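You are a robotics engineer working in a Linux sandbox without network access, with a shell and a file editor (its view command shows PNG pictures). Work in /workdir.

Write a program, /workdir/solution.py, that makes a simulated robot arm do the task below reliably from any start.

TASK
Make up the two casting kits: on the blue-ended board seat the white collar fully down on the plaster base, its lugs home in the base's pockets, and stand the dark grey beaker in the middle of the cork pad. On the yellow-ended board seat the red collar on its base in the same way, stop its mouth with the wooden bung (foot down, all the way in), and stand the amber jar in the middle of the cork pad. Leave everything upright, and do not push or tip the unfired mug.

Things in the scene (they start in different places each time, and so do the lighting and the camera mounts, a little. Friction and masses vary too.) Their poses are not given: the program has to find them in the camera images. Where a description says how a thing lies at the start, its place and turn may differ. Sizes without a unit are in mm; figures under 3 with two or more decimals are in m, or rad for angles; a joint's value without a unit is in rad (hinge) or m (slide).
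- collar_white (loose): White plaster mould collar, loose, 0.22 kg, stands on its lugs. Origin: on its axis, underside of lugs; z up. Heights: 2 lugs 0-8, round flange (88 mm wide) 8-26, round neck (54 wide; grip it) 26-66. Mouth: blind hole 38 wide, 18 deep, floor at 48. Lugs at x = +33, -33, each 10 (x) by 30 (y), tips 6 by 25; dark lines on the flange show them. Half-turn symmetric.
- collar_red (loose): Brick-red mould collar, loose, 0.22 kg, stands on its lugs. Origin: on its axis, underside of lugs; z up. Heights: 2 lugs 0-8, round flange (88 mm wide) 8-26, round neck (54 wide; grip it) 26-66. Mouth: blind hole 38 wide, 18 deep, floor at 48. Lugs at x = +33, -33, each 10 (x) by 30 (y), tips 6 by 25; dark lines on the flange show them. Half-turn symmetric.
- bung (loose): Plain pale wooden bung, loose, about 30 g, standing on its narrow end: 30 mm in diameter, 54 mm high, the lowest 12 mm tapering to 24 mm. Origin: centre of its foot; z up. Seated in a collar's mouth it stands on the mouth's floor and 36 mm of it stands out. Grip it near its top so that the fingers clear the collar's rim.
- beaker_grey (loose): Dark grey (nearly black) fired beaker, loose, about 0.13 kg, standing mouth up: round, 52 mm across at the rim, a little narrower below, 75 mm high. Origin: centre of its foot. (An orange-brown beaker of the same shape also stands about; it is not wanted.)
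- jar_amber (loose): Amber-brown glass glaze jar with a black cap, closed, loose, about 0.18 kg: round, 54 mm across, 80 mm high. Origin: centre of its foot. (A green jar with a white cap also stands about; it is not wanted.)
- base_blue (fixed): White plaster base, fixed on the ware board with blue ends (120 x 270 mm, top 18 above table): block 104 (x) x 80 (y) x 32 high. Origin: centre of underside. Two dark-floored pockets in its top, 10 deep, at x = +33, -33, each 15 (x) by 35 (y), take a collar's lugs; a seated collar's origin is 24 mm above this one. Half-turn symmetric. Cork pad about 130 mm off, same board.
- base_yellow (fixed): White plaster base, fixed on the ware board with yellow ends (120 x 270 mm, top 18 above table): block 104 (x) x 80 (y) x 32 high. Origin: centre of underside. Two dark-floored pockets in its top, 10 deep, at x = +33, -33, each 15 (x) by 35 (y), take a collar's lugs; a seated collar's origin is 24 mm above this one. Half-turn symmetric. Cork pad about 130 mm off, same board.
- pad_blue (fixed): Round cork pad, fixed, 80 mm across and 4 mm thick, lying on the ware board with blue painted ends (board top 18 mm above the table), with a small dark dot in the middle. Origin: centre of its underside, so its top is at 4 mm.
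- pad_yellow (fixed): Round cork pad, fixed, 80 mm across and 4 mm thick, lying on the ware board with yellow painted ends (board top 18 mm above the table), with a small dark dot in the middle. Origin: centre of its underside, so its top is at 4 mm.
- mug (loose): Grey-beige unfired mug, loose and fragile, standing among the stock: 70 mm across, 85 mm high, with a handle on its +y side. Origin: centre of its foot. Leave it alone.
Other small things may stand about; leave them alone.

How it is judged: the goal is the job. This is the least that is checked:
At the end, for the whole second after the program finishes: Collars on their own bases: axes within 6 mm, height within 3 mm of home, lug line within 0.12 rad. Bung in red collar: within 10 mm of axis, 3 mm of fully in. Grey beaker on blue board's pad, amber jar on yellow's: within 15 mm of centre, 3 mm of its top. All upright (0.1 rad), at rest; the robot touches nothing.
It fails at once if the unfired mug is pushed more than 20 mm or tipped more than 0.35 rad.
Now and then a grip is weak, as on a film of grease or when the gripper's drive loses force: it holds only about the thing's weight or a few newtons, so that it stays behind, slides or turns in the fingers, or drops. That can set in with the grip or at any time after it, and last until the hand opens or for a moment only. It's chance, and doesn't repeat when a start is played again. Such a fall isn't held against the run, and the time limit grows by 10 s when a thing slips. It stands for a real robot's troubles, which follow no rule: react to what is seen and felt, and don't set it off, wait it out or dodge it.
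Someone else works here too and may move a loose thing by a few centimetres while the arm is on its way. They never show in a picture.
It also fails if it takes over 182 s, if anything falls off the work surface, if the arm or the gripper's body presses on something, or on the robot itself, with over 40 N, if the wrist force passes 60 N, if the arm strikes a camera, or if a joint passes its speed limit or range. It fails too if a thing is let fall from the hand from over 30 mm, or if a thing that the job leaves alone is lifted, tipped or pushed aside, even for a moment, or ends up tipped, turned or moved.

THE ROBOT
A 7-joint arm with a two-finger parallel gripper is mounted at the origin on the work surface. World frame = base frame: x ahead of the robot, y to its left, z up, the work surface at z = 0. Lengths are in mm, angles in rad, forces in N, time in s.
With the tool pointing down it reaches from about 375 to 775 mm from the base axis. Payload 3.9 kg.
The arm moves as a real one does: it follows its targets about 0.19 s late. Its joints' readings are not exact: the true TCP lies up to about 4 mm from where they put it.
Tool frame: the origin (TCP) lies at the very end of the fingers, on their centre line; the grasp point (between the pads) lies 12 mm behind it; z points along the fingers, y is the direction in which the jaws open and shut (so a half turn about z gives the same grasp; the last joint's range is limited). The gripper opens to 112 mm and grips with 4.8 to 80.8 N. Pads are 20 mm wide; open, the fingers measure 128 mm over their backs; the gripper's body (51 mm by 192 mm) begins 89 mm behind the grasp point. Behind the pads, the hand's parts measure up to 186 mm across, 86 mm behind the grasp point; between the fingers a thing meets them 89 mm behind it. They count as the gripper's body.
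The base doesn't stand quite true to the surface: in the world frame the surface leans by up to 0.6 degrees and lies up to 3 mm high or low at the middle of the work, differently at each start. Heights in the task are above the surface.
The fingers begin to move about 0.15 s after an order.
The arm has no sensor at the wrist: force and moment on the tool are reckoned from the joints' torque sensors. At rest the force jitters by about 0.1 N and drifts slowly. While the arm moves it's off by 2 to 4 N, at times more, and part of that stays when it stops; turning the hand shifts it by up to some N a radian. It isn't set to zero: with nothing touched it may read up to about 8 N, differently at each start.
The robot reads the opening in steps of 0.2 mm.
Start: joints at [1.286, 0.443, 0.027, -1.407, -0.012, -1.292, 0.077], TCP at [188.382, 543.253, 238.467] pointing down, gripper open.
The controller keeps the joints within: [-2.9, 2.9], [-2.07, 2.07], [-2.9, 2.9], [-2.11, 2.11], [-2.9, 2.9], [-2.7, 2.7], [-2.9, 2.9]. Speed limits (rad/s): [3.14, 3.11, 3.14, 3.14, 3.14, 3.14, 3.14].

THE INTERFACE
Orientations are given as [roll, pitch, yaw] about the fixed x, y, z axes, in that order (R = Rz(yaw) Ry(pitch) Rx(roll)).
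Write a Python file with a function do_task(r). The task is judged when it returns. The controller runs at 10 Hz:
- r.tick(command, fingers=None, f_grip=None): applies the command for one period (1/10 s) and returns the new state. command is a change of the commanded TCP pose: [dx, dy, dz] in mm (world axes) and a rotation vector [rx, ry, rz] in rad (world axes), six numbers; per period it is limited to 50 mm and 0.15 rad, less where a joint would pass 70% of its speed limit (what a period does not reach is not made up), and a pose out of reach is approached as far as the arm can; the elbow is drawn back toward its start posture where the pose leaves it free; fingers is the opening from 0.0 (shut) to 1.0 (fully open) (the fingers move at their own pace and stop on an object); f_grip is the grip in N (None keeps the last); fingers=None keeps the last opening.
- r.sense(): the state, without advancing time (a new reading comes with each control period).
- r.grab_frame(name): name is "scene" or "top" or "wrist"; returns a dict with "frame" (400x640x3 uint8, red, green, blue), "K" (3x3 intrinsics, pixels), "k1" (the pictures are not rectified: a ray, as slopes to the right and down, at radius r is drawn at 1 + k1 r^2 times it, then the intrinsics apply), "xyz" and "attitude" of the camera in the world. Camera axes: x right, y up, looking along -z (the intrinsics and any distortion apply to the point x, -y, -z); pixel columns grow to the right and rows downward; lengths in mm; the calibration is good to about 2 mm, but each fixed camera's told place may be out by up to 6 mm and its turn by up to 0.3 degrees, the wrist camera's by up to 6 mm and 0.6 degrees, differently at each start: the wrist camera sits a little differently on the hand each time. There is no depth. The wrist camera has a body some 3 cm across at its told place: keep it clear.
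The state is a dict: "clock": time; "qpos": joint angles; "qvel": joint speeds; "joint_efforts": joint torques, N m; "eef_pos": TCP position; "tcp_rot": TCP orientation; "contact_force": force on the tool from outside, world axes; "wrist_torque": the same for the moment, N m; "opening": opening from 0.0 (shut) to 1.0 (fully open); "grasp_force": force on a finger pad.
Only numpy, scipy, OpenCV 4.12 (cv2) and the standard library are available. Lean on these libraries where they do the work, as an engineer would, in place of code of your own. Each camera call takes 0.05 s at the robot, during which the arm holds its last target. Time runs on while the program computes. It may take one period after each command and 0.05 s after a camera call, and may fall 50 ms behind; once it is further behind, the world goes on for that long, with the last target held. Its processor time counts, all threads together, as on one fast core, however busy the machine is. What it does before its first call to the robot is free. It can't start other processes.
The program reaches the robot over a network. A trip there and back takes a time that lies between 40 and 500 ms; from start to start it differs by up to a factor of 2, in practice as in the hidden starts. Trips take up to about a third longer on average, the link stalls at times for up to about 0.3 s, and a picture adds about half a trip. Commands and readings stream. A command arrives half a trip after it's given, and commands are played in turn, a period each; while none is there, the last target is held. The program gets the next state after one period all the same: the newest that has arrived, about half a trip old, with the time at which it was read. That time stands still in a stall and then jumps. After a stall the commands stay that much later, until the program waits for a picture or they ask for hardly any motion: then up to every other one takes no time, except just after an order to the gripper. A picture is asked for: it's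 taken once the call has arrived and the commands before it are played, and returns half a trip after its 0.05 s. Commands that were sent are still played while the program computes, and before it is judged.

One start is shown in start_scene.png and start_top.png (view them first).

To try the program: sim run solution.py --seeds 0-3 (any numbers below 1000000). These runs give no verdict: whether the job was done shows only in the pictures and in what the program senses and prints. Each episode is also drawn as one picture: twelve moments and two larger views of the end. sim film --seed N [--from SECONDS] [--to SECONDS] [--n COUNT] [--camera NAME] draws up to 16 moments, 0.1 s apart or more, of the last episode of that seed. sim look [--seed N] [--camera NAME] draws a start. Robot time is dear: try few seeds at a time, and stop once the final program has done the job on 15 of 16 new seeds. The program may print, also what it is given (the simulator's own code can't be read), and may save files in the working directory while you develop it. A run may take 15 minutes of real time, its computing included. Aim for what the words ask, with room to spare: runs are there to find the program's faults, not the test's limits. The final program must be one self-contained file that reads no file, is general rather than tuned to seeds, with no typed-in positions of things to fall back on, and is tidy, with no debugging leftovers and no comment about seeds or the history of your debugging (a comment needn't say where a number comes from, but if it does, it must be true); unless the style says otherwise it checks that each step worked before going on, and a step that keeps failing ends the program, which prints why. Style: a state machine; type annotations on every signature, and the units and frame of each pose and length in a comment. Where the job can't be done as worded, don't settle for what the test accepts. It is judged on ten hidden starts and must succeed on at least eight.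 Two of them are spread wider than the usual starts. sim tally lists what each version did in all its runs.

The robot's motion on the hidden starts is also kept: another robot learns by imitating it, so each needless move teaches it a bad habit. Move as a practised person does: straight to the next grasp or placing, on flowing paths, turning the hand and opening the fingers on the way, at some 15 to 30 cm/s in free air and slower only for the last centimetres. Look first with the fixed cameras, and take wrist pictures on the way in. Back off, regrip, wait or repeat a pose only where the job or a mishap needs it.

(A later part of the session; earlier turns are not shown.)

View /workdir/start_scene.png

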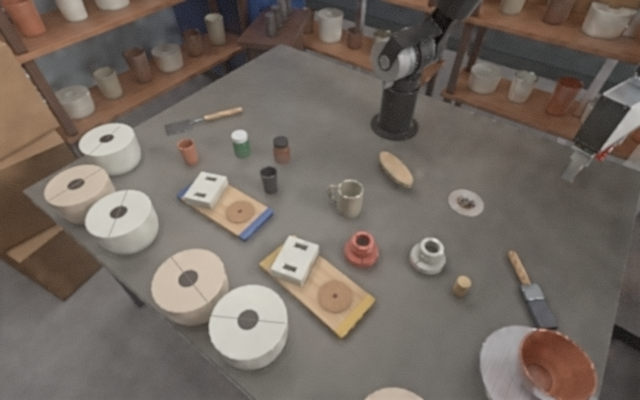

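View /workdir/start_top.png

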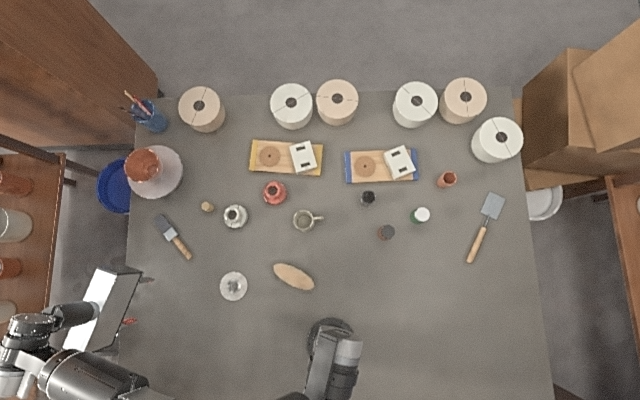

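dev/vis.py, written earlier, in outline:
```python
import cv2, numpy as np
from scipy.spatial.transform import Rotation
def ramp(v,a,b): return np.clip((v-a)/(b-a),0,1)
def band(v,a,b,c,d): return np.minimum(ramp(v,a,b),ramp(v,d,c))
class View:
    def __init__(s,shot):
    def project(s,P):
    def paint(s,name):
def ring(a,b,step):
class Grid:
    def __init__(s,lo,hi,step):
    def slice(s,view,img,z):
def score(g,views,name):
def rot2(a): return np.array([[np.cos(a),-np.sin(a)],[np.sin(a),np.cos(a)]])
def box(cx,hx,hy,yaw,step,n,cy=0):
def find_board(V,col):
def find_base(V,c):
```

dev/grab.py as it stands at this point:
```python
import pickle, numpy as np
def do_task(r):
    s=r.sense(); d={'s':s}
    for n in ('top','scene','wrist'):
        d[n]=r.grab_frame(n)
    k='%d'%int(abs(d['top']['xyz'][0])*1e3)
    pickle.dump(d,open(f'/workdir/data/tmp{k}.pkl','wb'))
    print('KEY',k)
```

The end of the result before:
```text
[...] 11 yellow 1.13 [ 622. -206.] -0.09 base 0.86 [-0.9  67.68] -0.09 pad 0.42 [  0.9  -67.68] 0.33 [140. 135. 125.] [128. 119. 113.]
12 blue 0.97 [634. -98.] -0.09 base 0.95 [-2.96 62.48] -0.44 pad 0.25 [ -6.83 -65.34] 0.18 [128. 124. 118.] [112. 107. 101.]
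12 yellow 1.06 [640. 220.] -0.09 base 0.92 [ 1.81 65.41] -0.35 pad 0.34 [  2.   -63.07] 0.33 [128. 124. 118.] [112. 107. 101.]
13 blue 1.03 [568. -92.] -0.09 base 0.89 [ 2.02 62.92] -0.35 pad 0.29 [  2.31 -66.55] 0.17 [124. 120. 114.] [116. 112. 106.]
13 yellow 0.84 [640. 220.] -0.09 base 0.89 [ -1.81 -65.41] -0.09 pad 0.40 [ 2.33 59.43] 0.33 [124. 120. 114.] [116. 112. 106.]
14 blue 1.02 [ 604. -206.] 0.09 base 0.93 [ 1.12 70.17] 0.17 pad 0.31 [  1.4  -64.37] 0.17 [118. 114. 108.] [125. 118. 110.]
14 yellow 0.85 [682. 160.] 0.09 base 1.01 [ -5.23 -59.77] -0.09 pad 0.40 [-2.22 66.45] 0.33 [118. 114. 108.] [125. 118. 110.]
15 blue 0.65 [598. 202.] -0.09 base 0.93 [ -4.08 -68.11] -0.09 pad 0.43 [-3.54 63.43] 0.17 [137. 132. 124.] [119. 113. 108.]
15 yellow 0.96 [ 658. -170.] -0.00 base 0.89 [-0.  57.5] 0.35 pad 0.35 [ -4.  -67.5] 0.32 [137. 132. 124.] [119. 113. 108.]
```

```bash
cd /workdir; cat dev/vis.py > dev/ex1.py; cat >> dev/ex1.py <<'E'
import pickle
def do_task(r):
    s=r.sense(); V=[View(r.grab_frame('top')),View(r.grab_frame('scene'))]
    w0=r.grab_frame('wrist')
    g=Grid((250,-650),(850,650),4.);rr=np.linalg.norm(g.xy,axis=2);ok=(rr>380)&(rr<780);P={}
    for col in('blue','yellow'):
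        a,c,y=find_board(V,col);b,p,yy=find_base(V,c);P['base_'+col]=p;P['pad_'+col]=2*c-p;P['yaw'+col]=yy
        ok&=~(abs((g.xy-c)@rot2(y))<[70,145]).all(-1)
    for n in T:
        sc=np.where(ok,score(g,V,n),-1);P[n]=g.xy[np.unravel_index(sc.argmax(),sc.shape)]
    cmd=np.r_[s['eef_pos'],s['tcp_rot'][2]];log=[];pics=[('start',w0,s,None)]
    def tick(d,**k):
        nonlocal cmd
        st=r.tick([*d[:3],0,0,d[3]],**k);cmd=cmd+d;log.append((cmd.copy(),st));return st
    def pic(n,p=None): f=r.grab_frame('wrist');pics.append((n,f,r.sense(),p))
    def go(p,z,yaw=None,v=250,wait=4,mid=None,**k):
        t=np.r_[p,z,np.arctan2(p[1],p[0]) if yaw is None else yaw];d=t-cmd
        n=int(max(np.linalg.norm(d[:3])/v*15,abs(d[3])*15,3))+1;u=np.linspace(0,1,n+1);u=np.diff(u*u*(3-2*u))
        for i,a in enumerate(u):
            tick(d*a,**k)
            if mid and i==int(n*.7): pic(mid,p)
        for _ in range(wait): tick(np.zeros(4))
    names=sorted(['collar_white','collar_red','bung','beaker_grey','jar_amber','base_blue','pad_yellow'],key=lambda n:-P[n][1])
    for n in names:
        go(P[n],190,mid=n+'_mov');pic(n+'_hi',P[n]);go(P[n],115);pic(n+'_lo',P[n])
    for n,z in (('collar_white',42),('beaker_grey',52),('bung',34)):
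        p=P[n];go(cmd[:2],150,cmd[3],wait=0);go(p,150,wait=0,fingers=.8);go(p,z,v=120);pic(n+'_open',p)
        for _ in range(12): tick(np.zeros(4),fingers=0,f_grip=25)
        pic(n+'_shut',p);go(p,z+90,v=150);pic(n+'_held',p)
        if n=='collar_white':
            b=P['base_blue'];go(b,150,P['yawblue']);pic('over_base',b);go(b,110,P['yawblue']);pic('over_base2',b);go(b,150,P['yawblue'],wait=0);go(p,z+90,wait=0)
        go(p,z+8,v=150);f0=log[-1][1]['contact_force']
        for _ in range(16):
            st=tick(np.array([0,0,-1.,0]))
            if st['contact_force'][2]-f0[2]>8:break
        for _ in range(6): tick(np.zeros(4))
        for _ in range(8): tick(np.zeros(4),fingers=.8)
    go(cmd[:2],150,cmd[3])
    k='%d'%int(abs(V[0].pos[0])*1e3);print('KEY',k)
    pickle.dump((P,log,pics),open(f'/workdir/data/tmp{k}.pkl','wb'))
E
cat > dev/run.sh <<'E'
#!/bin/bash
# run.sh prog seeds prefix
sim run $1 --seeds $2 $4 > /tmp/o 2>&1; awk -v p=$3 '/^seed/{s=$2;sub(":","",s)} /KEY/{print "mv data/tmp"$2".pkl data/"p s".pkl"}' /tmp/o | sh; grep -v KEY /tmp/o
E
chmod +x dev/run.sh; time dev/run.sh dev/ex1.py 5-6 e
```

```text
seed 5: ran (62.62 s, 0.44 s of it while the program computed)
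  peaks (forces smoothed over 0.04 s; joint_speed as a share of its limit): {'wrist_N': 55.41, 'joint_speed': 0.24}
  printed:
seed 6: ran (66.96 s, 0.39 s of it while the program computed)
  peaks (forces smoothed over 0.04 s; joint_speed as a share of its limit): {'wrist_N': 30.72, 'joint_speed': 0.23}
  printed:
seed 5 drawn, picture: /workdir/pics/film_20_5.png
seed 6 drawn, picture: /workdir/pics/film_20_6.png
2 run

real	0m59.692s
user	0m0.038s
sys	0m0.014s
```

```bash
cd /workdir; cat > dev/v1.py <<'E'
import sys,pickle;sys.path.insert(0,'dev')
from vis import *
np.set_printoptions(precision=1,suppress=True,linewidth=200)
for s in (5,6):
    P,log,pics=pickle.load(open(f'data/e{s}.pkl','rb'));ims=[]
    for n,f,st,p in pics:
        Rt=Rotation.from_euler('xyz',st['tcp_rot'])
        print(n,st['clock'],Rt.inv().apply(f['xyz']-st['eef_pos']),np.linalg.norm(st['qvel']).round(2))
        im=f['frame'][:330,110:510,::-1].copy();cv2.putText(im,n,(5,15),0,.5,(0,255,255))
        if n!='start' and not n.endswith('_hi'): ims.append(im)
    cv2.imwrite(f'pics/a{s}.png',np.vstack([np.hstack(ims[i:i+5]) for i in range(0,25,5)]))
    if s==5:
      for i,(c,st) in enumerate(log):
        if i<25 or c[2]<60: print(round(st['clock'],2),c[:3],st['eef_pos']-c[:3],st['contact_force'],round(st['opening']*112,1),round(st['grasp_force'],1))
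E
python3 dev/v1.py
```

View /workdir/pics/a5.png

View /workdir/pics/a6.png

```text
start 0.0 [  67.1   12.6 -189.1] 0.01
jar_amber_mov 2.4833 [  62.8   -7.  -191.6] 0.37
jar_amber_hi 3.625 [  66.7   12.6 -189.3] 0.06
jar_amber_lo 4.6917 [  67.    12.6 -189.5] 0.04
pad_yellow_mov 5.8333 [  63.8   -7.  -180.9] 0.44
pad_yellow_hi 6.775 [  66.7   12.6 -189.2] 0.06
pad_yellow_lo 7.8167 [  67.1   12.6 -189.6] 0.04
base_blue_mov 8.95 [  64.3   -4.4 -181.4] 0.45
base_blue_hi 9.8917 [  66.8   12.6 -189.2] 0.05
base_blue_lo 10.9333 [  67.1   12.5 -189.5] 0.04
collar_white_mov 12.2667 [  83.1   10.5 -184.3] 0.65
collar_white_hi 13.3 [  67.2   12.5 -189.1] 0.01
collar_white_lo 14.3417 [  67.    12.1 -189.6] 0.02
beaker_grey_mov 15.2583 [  57.6   11.9 -184.3] 0.81
beaker_grey_hi 16.2 [  66.9   12.6 -189. ] 0.02
beaker_grey_lo 17.2333 [  67.1   12.6 -189.3] 0.02
bung_mov 18.175 [  64.    -5.4 -181.2] 0.44
bung_hi 19.0167 [  66.7   13.3 -189.2] 0.06
bung_lo 20.0583 [  67.1   12.6 -189.5] 0.03
collar_red_mov 21.0917 [  72.5   -2.5 -182.7] 0.34
collar_red_hi 21.9333 [  66.9   13.3 -189.1] 0.07
collar_red_lo 22.975 [  67.    12.7 -189.7] 0.03
collar_white_open 27.025 [  67.3   12.5 -189.3] 0.04
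collar_white_shut 28.3833 [  67.    12.6 -189. ] 0.03
collar_white_held 29.925 [  67.    12.5 -188.9] 0.01
over_base 32.0833 [  66.8   12.3 -189.2] 0.02
over_base2 33.0333 [  67.1   12.7 -189.3] 0.02
beaker_grey_open 42.5417 [  67.1   12.5 -189.2] 0.01
beaker_grey_shut 43.8833 [  67.    12.5 -189.1] 0.01
beaker_grey_held 45.425 [  67.    12.5 -188.9] 0.01
bung_open 52.975 [  67.1   12.6 -189.2] 0.02
bung_shut 54.4833 [  67.    12.5 -189.1] 0.01
bung_held 56.1083 [  67.    12.5 -188.9] 0.01
0.93 [190.2 541.9 237.5] [-1.8  1.4  0.6] [-1.1 -1.3 -1.1] 112.0 0.0
1.03 [195.8 538.8 236.6] [-7.4  4.5  1.5] [-1.1 -1.4 -1. ] 112.0 0.0
1.12 [204.7 534.  235.2] [-16.3   9.3   3. ] [-1.5 -1.2 -0.9] 112.0 0.0
1.23 [216.5 527.6 233.3] [-24.6  14.6   4.9] [-1.7 -1.9 -1.1] 112.0 0.0
1.33 [230.8 519.9 231. ] [-30.6  18.9   6.5] [-0.3 -2.  -1.4] 112.0 0.0
1.43 [247.2 511.  228.3] [-36.1  21.2   7.2] [ 0.1 -2.9 -0.7] 112.0 0.0
1.53 [265.4 501.2 225.4] [-40.9  23.4   7.9] [-0.6 -2.7 -0.4] 112.0 0.0
1.63 [284.9 490.7 222.3] [-45.   25.5   9. ] [ 1.2 -1.4 -0.8] 112.0 0.0
1.73 [305.4 479.6 219. ] [-48.2  27.3  10.8] [-0.7 -1.6 -1.2] 112.0 0.0
1.83 [326.5 468.2 215.6] [-50.4  28.8  13. ] [-0.2 -2.2 -1.8] 112.0 0.0
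1.93 [347.7 456.7 212.2] [-51.9  29.6  13.4] [ 0.7 -1.8 -0.5] 112.0 0.0
1.98 [368.8 445.3 208.8] [-62.9  35.1  14.8] [ 0.6 -3.  -1.2] 112.0 0.0
2.12 [389.3 434.3 205.5] [-55.2  27.9  11.3] [ 0.5 -2.2 -1.2] 112.0 0.0
2.23 [408.8 423.7 202.4] [-52.3  25.8  10.6] [-1.4 -1.3 -0.3] 112.0 0.0
2.33 [427.  413.9 199.5] [-49.9  24.5  10.3] [ 2.3 -2.4 -0.3] 112.0 0.0
2.58 [443.4 405.  196.8] [-23.7  10.2   5.8] [ 1.7 -3.4 -0.7] 112.0 0.0
2.68 [457.7 397.3 194.5] [-30.9  15.8   6.6] [ 1.  -3.6 -0.4] 112.0 0.0
2.78 [469.5 390.9 192.6] [-31.6  18.2   6.7] [ 0.9 -1.7  0.2] 112.0 0.0
2.88 [478.4 386.1 191.2] [-26.7  16.5   5.4] [ 1.1 -1.7 -1.2] 112.0 0.0
2.98 [484.  383.1 190.3] [-20.5  12.8   4.1] [ 3.5 -2.3 -0.7] 112.0 0.0
3.08 [486. 382. 190.] [-11.2   6.3   2.6] [ 1.2 -1.1 -2.2] 112.0 0.0
3.18 [486. 382. 190.] [-4.   1.3  1.6] [ 1.6 -4.1 -0.1] 112.0 0.0
3.28 [486. 382. 190.] [-1.2  0.2  0.9] [ 1.1 -3.4 -0.7] 112.0 0.0
3.38 [486. 382. 190.] [-0.6  0.7  0.6] [ 0.8 -3.1 -0.6] 112.0 0.0
3.48 [486. 382. 190.] [-0.3  0.8  0.3] [ 1.  -3.2 -1.3] 112.0 0.0
26.18 [422.  -14.   54.8] [ 0.3  0.3 25.3] [ 3.5 -4.1  0.9] 89.5 0.0
26.27 [422. -14.  48.] [ 0.2  0.3 21.7] [ 2.9 -2.6 -2.1] 89.5 0.0
26.38 [422.  -14.   43.6] [ 0.1  0.4 16.8] [ 4.2 -1.9  0.7] 89.5 0.0
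26.48 [422. -14.  42.] [ 0.   0.4 10.9] [ 3.1 -2.5 -0.8] 89.5 0.0
26.57 [422. -14.  42.] [0.  0.4 5.8] [ 4.1 -2.8 -0.2] 89.5 0.0
26.68 [422. -14.  42.] [-0.   0.3  2.4] [ 3.4 -2.6 -0.4] 89.5 0.0
26.77 [422. -14.  42.] [0.1 0.4 1.3] [ 2.9 -2.1  0.1] 89.5 0.0
26.87 [422. -14.  42.] [0.  0.3 0.9] [ 2.7 -1.9  0.2] 89.5 0.0
27.12 [422. -14.  42.] [-0.8  0.2  0.4] [ 3.6 -2.2 -0.1] 89.5 0.0
27.23 [422. -14.  42.] [-0.9  0.3  0.3] [ 3.4 -2.2 -0.1] 89.5 0.0
27.32 [422. -14.  42.] [-1.2  0.3  0.2] [ 3.1 -2.4  0. ] 83.6 0.0
27.42 [422. -14.  42.] [-1.5  0.2  0.1] [ 3.  -2.5 -0.1] 72.0 0.0
27.52 [422. -14.  42.] [-1.5  0.3  0. ] [ 2.8 -1.2 -0.4] 58.5 0.1
27.62 [422. -14.  42.] [-0.8  0.3  0.2] [ 3.1 -2.8 -2.9] 53.3 25.0
27.73 [422. -14.  42.] [-0.4  0.3  0.2] [ 3.1 -2.3 -3. ] 53.3 25.0
27.82 [422. -14.  42.] [-0.1  0.3  0.4] [ 2.9 -2.6 -3.2] 53.3 25.0
27.93 [422. -14.  42.] [0.2 0.3 0.5] [ 2.8 -2.7 -3.3] 53.3 25.0
28.02 [422. -14.  42.] [0.3 0.3 0.5] [ 3.  -2.8 -3.2] 53.3 25.0
28.12 [422. -14.  42.] [0.5 0.3 0.6] [ 2.7 -2.8 -3.3] 53.3 25.0
28.23 [422. -14.  42.] [0.5 0.3 0.6] [ 2.9 -2.8 -3.4] 53.3 25.0
28.48 [422.  -14.   44.5] [ 0.7  0.3 -1.9] [ 2.8 -2.9 -3.3] 53.3 25.0
28.58 [422.  -14.   51.4] [ 0.8  0.3 -8.6] [ 3.1 -2.6 -2.8] 53.3 25.0
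35.83 [422.  -14.   52.8] [ 1.2  0.5 42.5] [ 3.1 -3.6 -3.2] 53.3 25.0
35.93 [422. -14.  50.] [ 1.1  0.6 31.4] [ 3.9 -2.3 -3.2] 53.3 25.0
36.03 [422. -14.  50.] [ 0.9  0.6 19.7] [ 4.5 -2.3 -2.9] 53.3 25.0
36.13 [422. -14.  50.] [ 0.5  0.5 10.2] [ 4.4 -1.4 -3.1] 53.3 25.0
36.23 [422. -14.  50.] [0.1 0.4 4.4] [ 4.2 -2.3 -3.5] 53.3 25.0
36.33 [422. -14.  50.] [0.2 0.4 2. ] [ 4.5 -1.4 -2.3] 53.3 25.0
36.42 [422. -14.  49.] [0.4 0.4 2.4] [ 3.9 -2.  -1.9] 53.3 25.0
36.53 [422. -14.  48.] [0.4 0.4 3.1] [ 4.3 -2.2 -2.1] 53.3 25.0
36.63 [422. -14.  47.] [0.4 0.4 3.9] [ 4.2 -2.2 -2.5] 53.3 25.0
36.73 [422. -14.  46.] [0.5 0.4 4.3] [ 4.1 -2.3 -1.7] 53.3 25.0
36.83 [422. -14.  45.] [0.6 0.3 4.4] [ 3.6 -2.7 -2.5] 53.3 25.0
36.92 [422. -14.  44.] [0.1 0.3 4.3] [ 3.3 -3.2 -2.4] 53.3 25.0
37.03 [422. -14.  43.] [0.1 0.3 4.2] [ 3.  -3.5 -3. ] 53.3 25.0
37.13 [422. -14.  42.] [0.2 0.3 4.2] [ 2.8 -2.7 -3.5] 53.3 25.0
37.19 [422. -14.  41.] [0.1 0.3 4.6] [ 3.1 -3.2 -3.4] 53.3 25.0
37.19 [422. -14.  40.] [0.1 0.3 5.6] [ 3.1 -3.2 -3.4] 53.3 25.0
37.43 [422. -14.  39.] [0.2 0.3 4.3] [ 1.9 -3.  -2.3] 53.3 25.0
37.53 [422. -14.  38.] [0.1 0.3 4.3] [ 2.9 -4.3 -2.4] 53.3 25.0
37.63 [422. -14.  37.] [0.3 0.3 5. ] [ 1.4 -3.3 13.8] 53.3 25.0
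37.73 [422. -14.  37.] [0.4 0.3 4.9] [-0.1 -2.2 26.3] 53.3 25.0
37.83 [422. -14.  37.] [0.5 0.3 4.8] [-1.7 -0.8 38.6] 53.3 25.0
37.93 [422. -14.  37.] [0.7 0.2 4.6] [-3.6  0.1 53. ] 53.3 25.0
38.03 [422. -14.  37.] [1.  0.2 4.4] [-3.2  0.6 52.1] 53.3 25.0
38.13 [422. -14.  37.] [1.1 0.2 4.1] [-3.4  0.9 53.1] 53.3 25.0
38.23 [422. -14.  37.] [1.1 0.2 4.1] [-3.2  0.9 54.1] 53.3 25.1
38.33 [422. -14.  37.] [1.1 0.2 4.1] [-3.3  1.  54.1] 53.3 25.1
38.43 [422. -14.  37.] [1.1 0.2 4.1] [-2.9  1.  54.5] 53.3 25.1
38.53 [422. -14.  37.] [1.2 0.2 3.5] [ 1.1 -2.9 -2.5] 54.2 0.0
38.63 [422. -14.  37.] [0.9 0.1 1.5] [ 2.  -4.7 -1.1] 63.7 0.0
38.73 [422. -14.  37.] [0.4 0.1 0.7] [ 2.3 -4.2 -1.1] 76.0 0.0
38.83 [422. -14.  37.] [0.3 0.2 0.5] [ 2.4 -4.2 -1. ] 86.9 0.0
38.93 [422. -14.  37.] [0.3 0.3 0.5] [ 2.6 -4.3 -0.9] 89.3 0.0
39.02 [422. -14.  37.] [0.3 0.7 0.5] [ 2.3 -3.8 -1.2] 89.5 0.0
39.13 [422.  -14.   43.3] [ 0.2  0.3 -5.7] [ 2.8 -4.1 -0.6] 89.5 0.0
39.23 [422.  -14.   59.4] [  0.1   0.3 -21.8] [ 2.7 -4.1 -0.7] 89.5 0.0
41.73 [570.  -30.   58.2] [ 0.3  0.3 28.2] [ 3.  -3.4  0.7] 89.5 0.0
41.83 [570.  -30.   53.7] [ 0.2  0.3 22.7] [ 3.2 -3.3  0.2] 89.5 0.0
41.93 [570. -30.  52.] [ 0.2  0.3 15.6] [ 2.9 -2.7  0.5] 89.5 0.0
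42.03 [570. -30.  52.] [0.1 0.3 8.6] [ 3.3 -2.5 -0.7] 89.5 0.0
42.13 [570. -30.  52.] [0.  0.3 4. ] [ 2.3 -4.  -0.6] 89.5 0.0
42.23 [570. -30.  52.] [0.1 0.3 1.8] [ 2.6 -3.5 -0.3] 89.5 0.0
42.33 [570. -30.  52.] [0.2 0.3 1.2] [ 2.3 -4.  -0.4] 89.5 0.0
42.64 [570. -30.  52.] [0.2 0.3 0.8] [ 1.9 -4.1 -0.4] 89.5 0.0
42.74 [570. -30.  52.] [0.2 0.3 0.7] [ 1.8 -3.9 -0.4] 89.5 0.0
42.84 [570. -30.  52.] [0.2 0.3 0.7] [ 1.9 -3.7 -0.4] 82.9 0.0
42.93 [570. -30.  52.] [0.2 0.3 0.6] [ 1.9 -4.1 -0.7] 72.0 0.0
43.04 [570. -30.  52.] [0.1 0.3 0.5] [ 1.8 -3.9 -0.8] 58.5 0.0
43.14 [570. -30.  52.] [0.2 0.4 0.4] [ 1.4 -3.5  1.2] 50.9 25.1
43.24 [570. -30.  52.] [0.2 0.3 0.4] [ 1.2 -3.6  2.8] 50.9 25.0
43.34 [570. -30.  52.] [0.3 0.3 0.4] [ 1.  -3.6  4.1] 50.9 25.0
43.43 [570. -30.  52.] [0.3 0.3 0.4] [ 0.9 -3.4  5.4] 50.9 25.0
43.54 [570. -30.  52.] [0.4 0.2 0.4] [ 0.4 -3.2  7.1] 50.9 24.9
43.63 [570. -30.  52.] [0.5 0.2 0.4] [ 0.3 -3.1  8.1] 50.9 24.9
43.74 [570. -30.  52.] [0.5 0.2 0.4] [ 0.1 -3.4  9.3] 50.9 24.9
43.98 [570.  -30.   54.5] [ 0.6  0.2 -2.2] [-0.3 -3.1 11.8] 50.9 24.8
46.83 [570. -30.  59.] [0.4 0.  2.1] [ 3.4 -3.9 -2.4] 50.9 25.2
46.92 [570. -30.  58.] [ 0.4 -0.   2.9] [ 3.7 -3.9 -2.1] 50.9 25.2
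47.02 [570. -30.  57.] [ 0.4 -0.   3.2] [ 3.4 -4.  -1.8] 50.9 25.2
47.12 [570. -30.  56.] [ 0.2 -0.1  3.2] [ 3.2 -3.6 -1.8] 50.9 25.2
47.23 [570. -30.  55.] [ 0.2 -0.1  3.1] [ 3.  -3.2 -2.2] 50.9 25.2
47.33 [570. -30.  54.] [ 0.2 -0.1  3.1] [ 3.4 -2.9 -1.6] 50.9 25.2
47.42 [570. -30.  53.] [0.2 0.4 3.1] [ 3.2 -2.1 -2.1] 50.9 25.2
47.52 [570. -30.  52.] [0.2 0.5 3.1] [ 3.5 -1.9 -1.8] 50.9 25.2
47.62 [570. -30.  51.] [0.2 0.5 3. ] [ 3.5 -1.7 -1.1] 50.9 25.2
47.73 [570. -30.  50.] [0.2 0.5 3.1] [ 3.8 -2.1 -0.7] 50.9 25.2
47.83 [570. -30.  49.] [0.2 0.5 3.4] [ 2.5 -1.2 10.5] 50.9 24.9
47.92 [570. -30.  49.] [0.5 0.5 3.4] [ 1.5 -2.  10.8] 50.9 24.8
48.02 [570. -30.  49.] [0.8 0.4 3.3] [ 0.  -1.5 19.8] 50.9 24.6
48.12 [570. -30.  49.] [0.8 0.5 3.3] [-0.5 -1.5 20.3] 50.9 24.6
48.23 [570. -30.  49.] [0.9 0.5 3.3] [-0.7 -1.5 20.5] 50.9 24.6
48.33 [570. -30.  49.] [0.8 0.5 3.3] [-0.8 -1.6 20.6] 50.9 24.6
48.42 [570. -30.  49.] [0.9 0.5 3.3] [-0.9 -1.6 20.7] 50.9 24.6
48.52 [570. -30.  49.] [0.9 0.4 3.3] [-0.8 -1.6 20.6] 50.9 24.6
48.62 [570. -30.  49.] [0.8 0.4 3.3] [-0.9 -1.5 20.6] 50.9 24.6
48.73 [570. -30.  49.] [1.  0.3 1.9] [ 2.9 -2.2  0.6] 57.8 0.0
48.83 [570. -30.  49.] [0.2 0.  0.7] [ 2.9 -2.9  0.2] 69.4 0.0
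48.92 [570. -30.  49.] [0.1 0.2 0.4] [ 2.8 -3.4  0.1] 81.9 0.0
49.02 [570. -30.  49.] [0.2 0.5 0.4] [ 2.5 -3.4 -0.1] 88.6 0.0
49.12 [570. -30.  49.] [0.2 0.6 0.4] [ 2.5 -3.5 -0. ] 89.5 0.0
49.22 [570. -30.  49.] [0.1 0.5 0.4] [ 2.5 -3.4 -0.2] 89.5 0.0
49.32 [570.  -30.   54.6] [ 0.2  0.6 -5.2] [ 2.6 -3.4 -0.1] 89.5 0.0
52.02 [ 566.  -186.    54.3] [ 0.3  0.4 27.1] [ 2.6 -3.8 -0.8] 89.5 0.0
52.12 [ 566.  -186.    46.1] [ 0.2  0.3 25.4] [ 2.5 -3.6  0.3] 89.5 0.0
52.23 [ 566.  -186.    39.6] [ 0.2  0.3 20.8] [ 2.9 -4.7  0.4] 89.5 0.0
52.32 [ 566.  -186.    35.5] [ 0.1  0.4 16.8] [ 3.8 -4.3 -1.4] 89.5 0.0
52.42 [ 566. -186.   34.] [ 0.1  0.3 10.3] [ 3.3 -5.8 -0.7] 89.5 0.0
52.52 [ 566. -186.   34.] [0.  0.4 5.1] [ 3.7 -4.5 -1.1] 89.5 0.0
52.62 [ 566. -186.   34.] [0.1 0.4 2.3] [ 2.9 -4.1 -1.1] 89.5 0.0
52.73 [ 566. -186.   34.] [0.2 0.3 1.3] [ 3.1 -4.2 -0.4] 89.5 0.0
52.83 [ 566. -186.   34.] [0.3 0.3 1. ] [ 2.8 -4.7 -0.1] 89.5 0.0
53.07 [ 566. -186.   34.] [0.2 0.3 0.6] [ 2.8 -4.5 -0.3] 89.5 0.0
53.17 [ 566. -186.   34.] [0.2 0.3 0.6] [ 2.8 -4.4 -0.4] 89.5 0.0
53.27 [ 566. -186.   34.] [0.1 0.3 0.5] [ 2.9 -4.6 -0.1] 82.9 0.0
53.38 [ 566. -186.   34.] [0.1 0.3 0.3] [ 3.2 -4.4  0.2] 71.0 0.0
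53.48 [ 566. -186.   34.] [0.  0.4 0.2] [ 3.1 -4.5  0.1] 58.5 0.0
53.58 [ 566. -186.   34.] [-0.   0.4  0.1] [ 3.1 -4.6  0.5] 46.2 0.0
53.67 [ 566. -186.   34.] [-0.   0.4 -0. ] [ 2.9 -4.5  0.7] 34.6 0.0
53.77 [ 566. -186.   34.] [-0.1  0.4 -0.1] [ 2.8 -4.4  3.6] 29.4 25.0
53.88 [ 566. -186.   34.] [-0.   0.3 -0.1] [ 2.  -3.8  6.3] 29.4 25.0
53.98 [ 566. -186.   34.] [ 0.1  0.3 -0.1] [ 1.4 -3.7  9.1] 29.4 25.0
54.0 [ 566. -186.   34.] [ 0.1  0.3 -0.1] [ 1.3 -3.6  9.7] 29.4 25.0
54.0 [ 566. -186.   34.] [ 0.1  0.3 -0.1] [ 1.3 -3.6  9.7] 29.4 25.0
54.58 [ 566.  -186.    36.5] [ 0.4  0.2 -2.7] [-0.7 -2.  18.7] 29.4 25.0
54.68 [ 566.  -186.    43.4] [ 0.4  0.2 -9.5] [-0.7 -1.9 19.4] 29.4 25.0
54.78 [ 566.  -186.    53.4] [  0.6   0.1 -19.3] [ 3.1 -4.   0.8] 29.4 25.0
56.81 [ 566.  -186.    52.3] [ 1.   0.1 38.2] [ 5.  -4.5 -1.6] 29.4 25.0
56.9 [ 566.  -186.    44.8] [ 0.5  0.2 32.9] [ 4.8 -4.1  0.5] 29.4 25.0
57.01 [ 566. -186.   42.] [ 0.2  0.2 22. ] [ 4.8 -2.4 -0.6] 29.4 25.0
57.11 [ 566. -186.   42.] [-0.1  0.2 11.8] [ 3.  -1.9 -0.8] 29.4 25.0
57.2 [ 566. -186.   42.] [-0.2  0.2  5.5] [ 3.5 -3.6 -1.6] 29.4 25.0
57.31 [ 566. -186.   42.] [0.  0.5 2.1] [ 3.4 -3.8 -1.1] 29.4 25.0
57.41 [ 566. -186.   42.] [0.3 0.5 1.3] [ 3.4 -3.7 -0.6] 29.4 25.0
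57.5 [ 566. -186.   41.] [0.4 0.3 2.1] [ 3.6 -3.8 -0.2] 29.4 25.0
57.61 [ 566. -186.   40.] [0.4 0.3 3. ] [ 3.6 -3.3 -0.1] 29.4 25.0
57.71 [ 566. -186.   39.] [0.4 0.3 3.6] [ 3.5 -3.6 -0. ] 29.4 25.0
57.81 [ 566. -186.   38.] [0.3 0.3 3.7] [ 3.7 -4.1 -0.3] 29.4 25.0
57.91 [ 566. -186.   37.] [0.3 0.3 3.6] [ 3.7 -4.1 -0. ] 29.4 25.0
58.0 [ 566. -186.   36.] [0.2 0.3 3.7] [ 3.7 -3.8 -0.8] 29.4 25.0
58.1 [ 566. -186.   35.] [0.2 0.3 3.6] [ 3.5 -4.2 -0.9] 29.4 25.0
58.21 [ 566. -186.   34.] [0.2 0.3 3.5] [ 3.9 -3.8 -1. ] 29.4 25.0
58.31 [ 566. -186.   33.] [0.2 0.3 3.6] [ 3.6 -3.7 -1. ] 29.4 25.0
58.41 [ 566. -186.   32.] [0.2 0.3 3.6] [ 4.2 -3.7 -1.7] 29.4 25.0
58.51 [ 566. -186.   31.] [0.2 0.3 3.6] [ 3.7 -3.8 -1.8] 29.4 25.0
58.61 [ 566. -186.   30.] [0.3 0.3 3.9] [ 2.9 -2.3  9.4] 29.4 25.0
58.71 [ 566. -186.   30.] [0.4 0.2 3.8] [ 1.4 -2.1 10.2] 29.4 25.0
58.81 [ 566. -186.   30.] [0.6 0.2 3.8] [-0. -1. 21.] 29.4 25.1
58.91 [ 566. -186.   30.] [0.7 0.1 3.8] [-0.8 -1.  22.2] 29.4 25.1
59.01 [ 566. -186.   30.] [0.7 0.1 3.8] [-0.4 -0.2 22.3] 29.4 25.1
59.11 [ 566. -186.   30.] [0.8 0.  3.8] [-0.7 -0.2 22.5] 29.4 25.1
59.13 [ 566. -186.   30.] [0.7 0.  3.8] [-0.9 -0.1 22.6] 29.4 25.1
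59.31 [ 566. -186.   30.] [0.8 0.  3.8] [-0.7  0.1 22.7] 29.4 25.1
59.41 [ 566. -186.   30.] [0.8 0.  3.8] [-0.7 -0.1 22.7] 29.4 25.1
59.51 [ 566. -186.   30.] [ 1.2 -0.2  3.1] [ 3.2 -4.1 -0.1] 31.3 0.0
59.6 [ 566. -186.   30.] [0.5 0.3 1.1] [ 3.4 -2.9 -0.1] 41.0 0.0
59.71 [ 566. -186.   30.] [0.1 0.4 0.3] [ 3.4 -3.7  0.4] 54.2 0.0
59.81 [ 566. -186.   30.] [0.  0.4 0.3] [ 3.1 -3.2  0.4] 66.5 0.0
59.9 [ 566. -186.   30.] [0.  0.4 0.2] [ 3.1 -3.3  0.4] 77.9 0.0
60.01 [ 566. -186.   30.] [0.  0.4 0.2] [ 3.3 -3.   0.5] 88.1 0.0
60.11 [ 566.  -186.    35.2] [ 0.1  0.4 -4.9] [ 3.2 -3.   0.6] 89.5 0.0
60.2 [ 566.  -186.    48.8] [  0.1   0.4 -18.5] [ 3.3 -3.   0.5] 89.5 0.0
start 0.0 [  67.1   12.5 -189. ] 0.0
collar_red_mov 2.8 [  59.9   -5.7 -191.3] 0.47
collar_red_hi 3.9333 [  66.8   12.5 -189.2] 0.06
collar_red_lo 4.975 [  67.1   12.6 -189.6] 0.04
bung_mov 6.6167 [  73.5   -4.4 -184.9] 0.33
bung_hi 7.6583 [  66.9   13.1 -189.1] 0.06
bung_lo 8.6917 [  67.    12.7 -189.6] 0.03
base_blue_mov 9.625 [  55.5    2.9 -182.1] 0.79
base_blue_hi 10.4833 [  66.9   12.5 -189.2] 0.05
base_blue_lo 11.525 [  67.1   12.5 -189.6] 0.03
jar_amber_mov 12.8833 [  79.7    1.7 -183.7] 0.51
jar_amber_hi 13.8167 [  67.3   12.  -189.1] 0.03
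jar_amber_lo 14.85 [  67.    12.6 -189.6] 0.02
collar_white_mov 16.0917 [  60.5   -5.4 -183.4] 0.51
collar_white_hi 17.025 [  66.6   12.6 -189.3] 0.08
collar_white_lo 18.1167 [  67.1   12.7 -189.7] 0.05
pad_yellow_mov 19.0583 [  52.7   20.6 -181.3] 0.79
pad_yellow_hi 19.7917 [  66.9   13.2 -189. ] 0.03
pad_yellow_lo 20.9417 [  67.2   12.  -189.2] 0.02
beaker_grey_mov 21.875 [  64.6   -3.6 -181. ] 0.45
beaker_grey_hi 22.7167 [  66.9   12.6 -189.1] 0.04
beaker_grey_lo 23.75 [  67.1   12.9 -189.5] 0.03
collar_white_open 27.2167 [  67.1   12.6 -189.1] 0.01
collar_white_shut 28.55 [  67.1   12.5 -189. ] 0.01
collar_white_held 30.0833 [  67.    12.5 -188.9] 0.0
over_base 33.1583 [  67.1   12.9 -189. ] 0.03
over_base2 34.0917 [  67.1   12.5 -189.1] 0.02
beaker_grey_open 44.5833 [  67.1   12.6 -189.2] 0.02
beaker_grey_shut 45.9167 [  67.    12.5 -189. ] 0.01
beaker_grey_held 47.45 [  67.    12.6 -188.9] 0.01
bung_open 57.725 [  67.3   12.5 -189.4] 0.06
bung_shut 59.0667 [  67.    12.5 -189.1] 0.04
bung_held 60.6 [  67.    12.5 -188.9] 0.02
```

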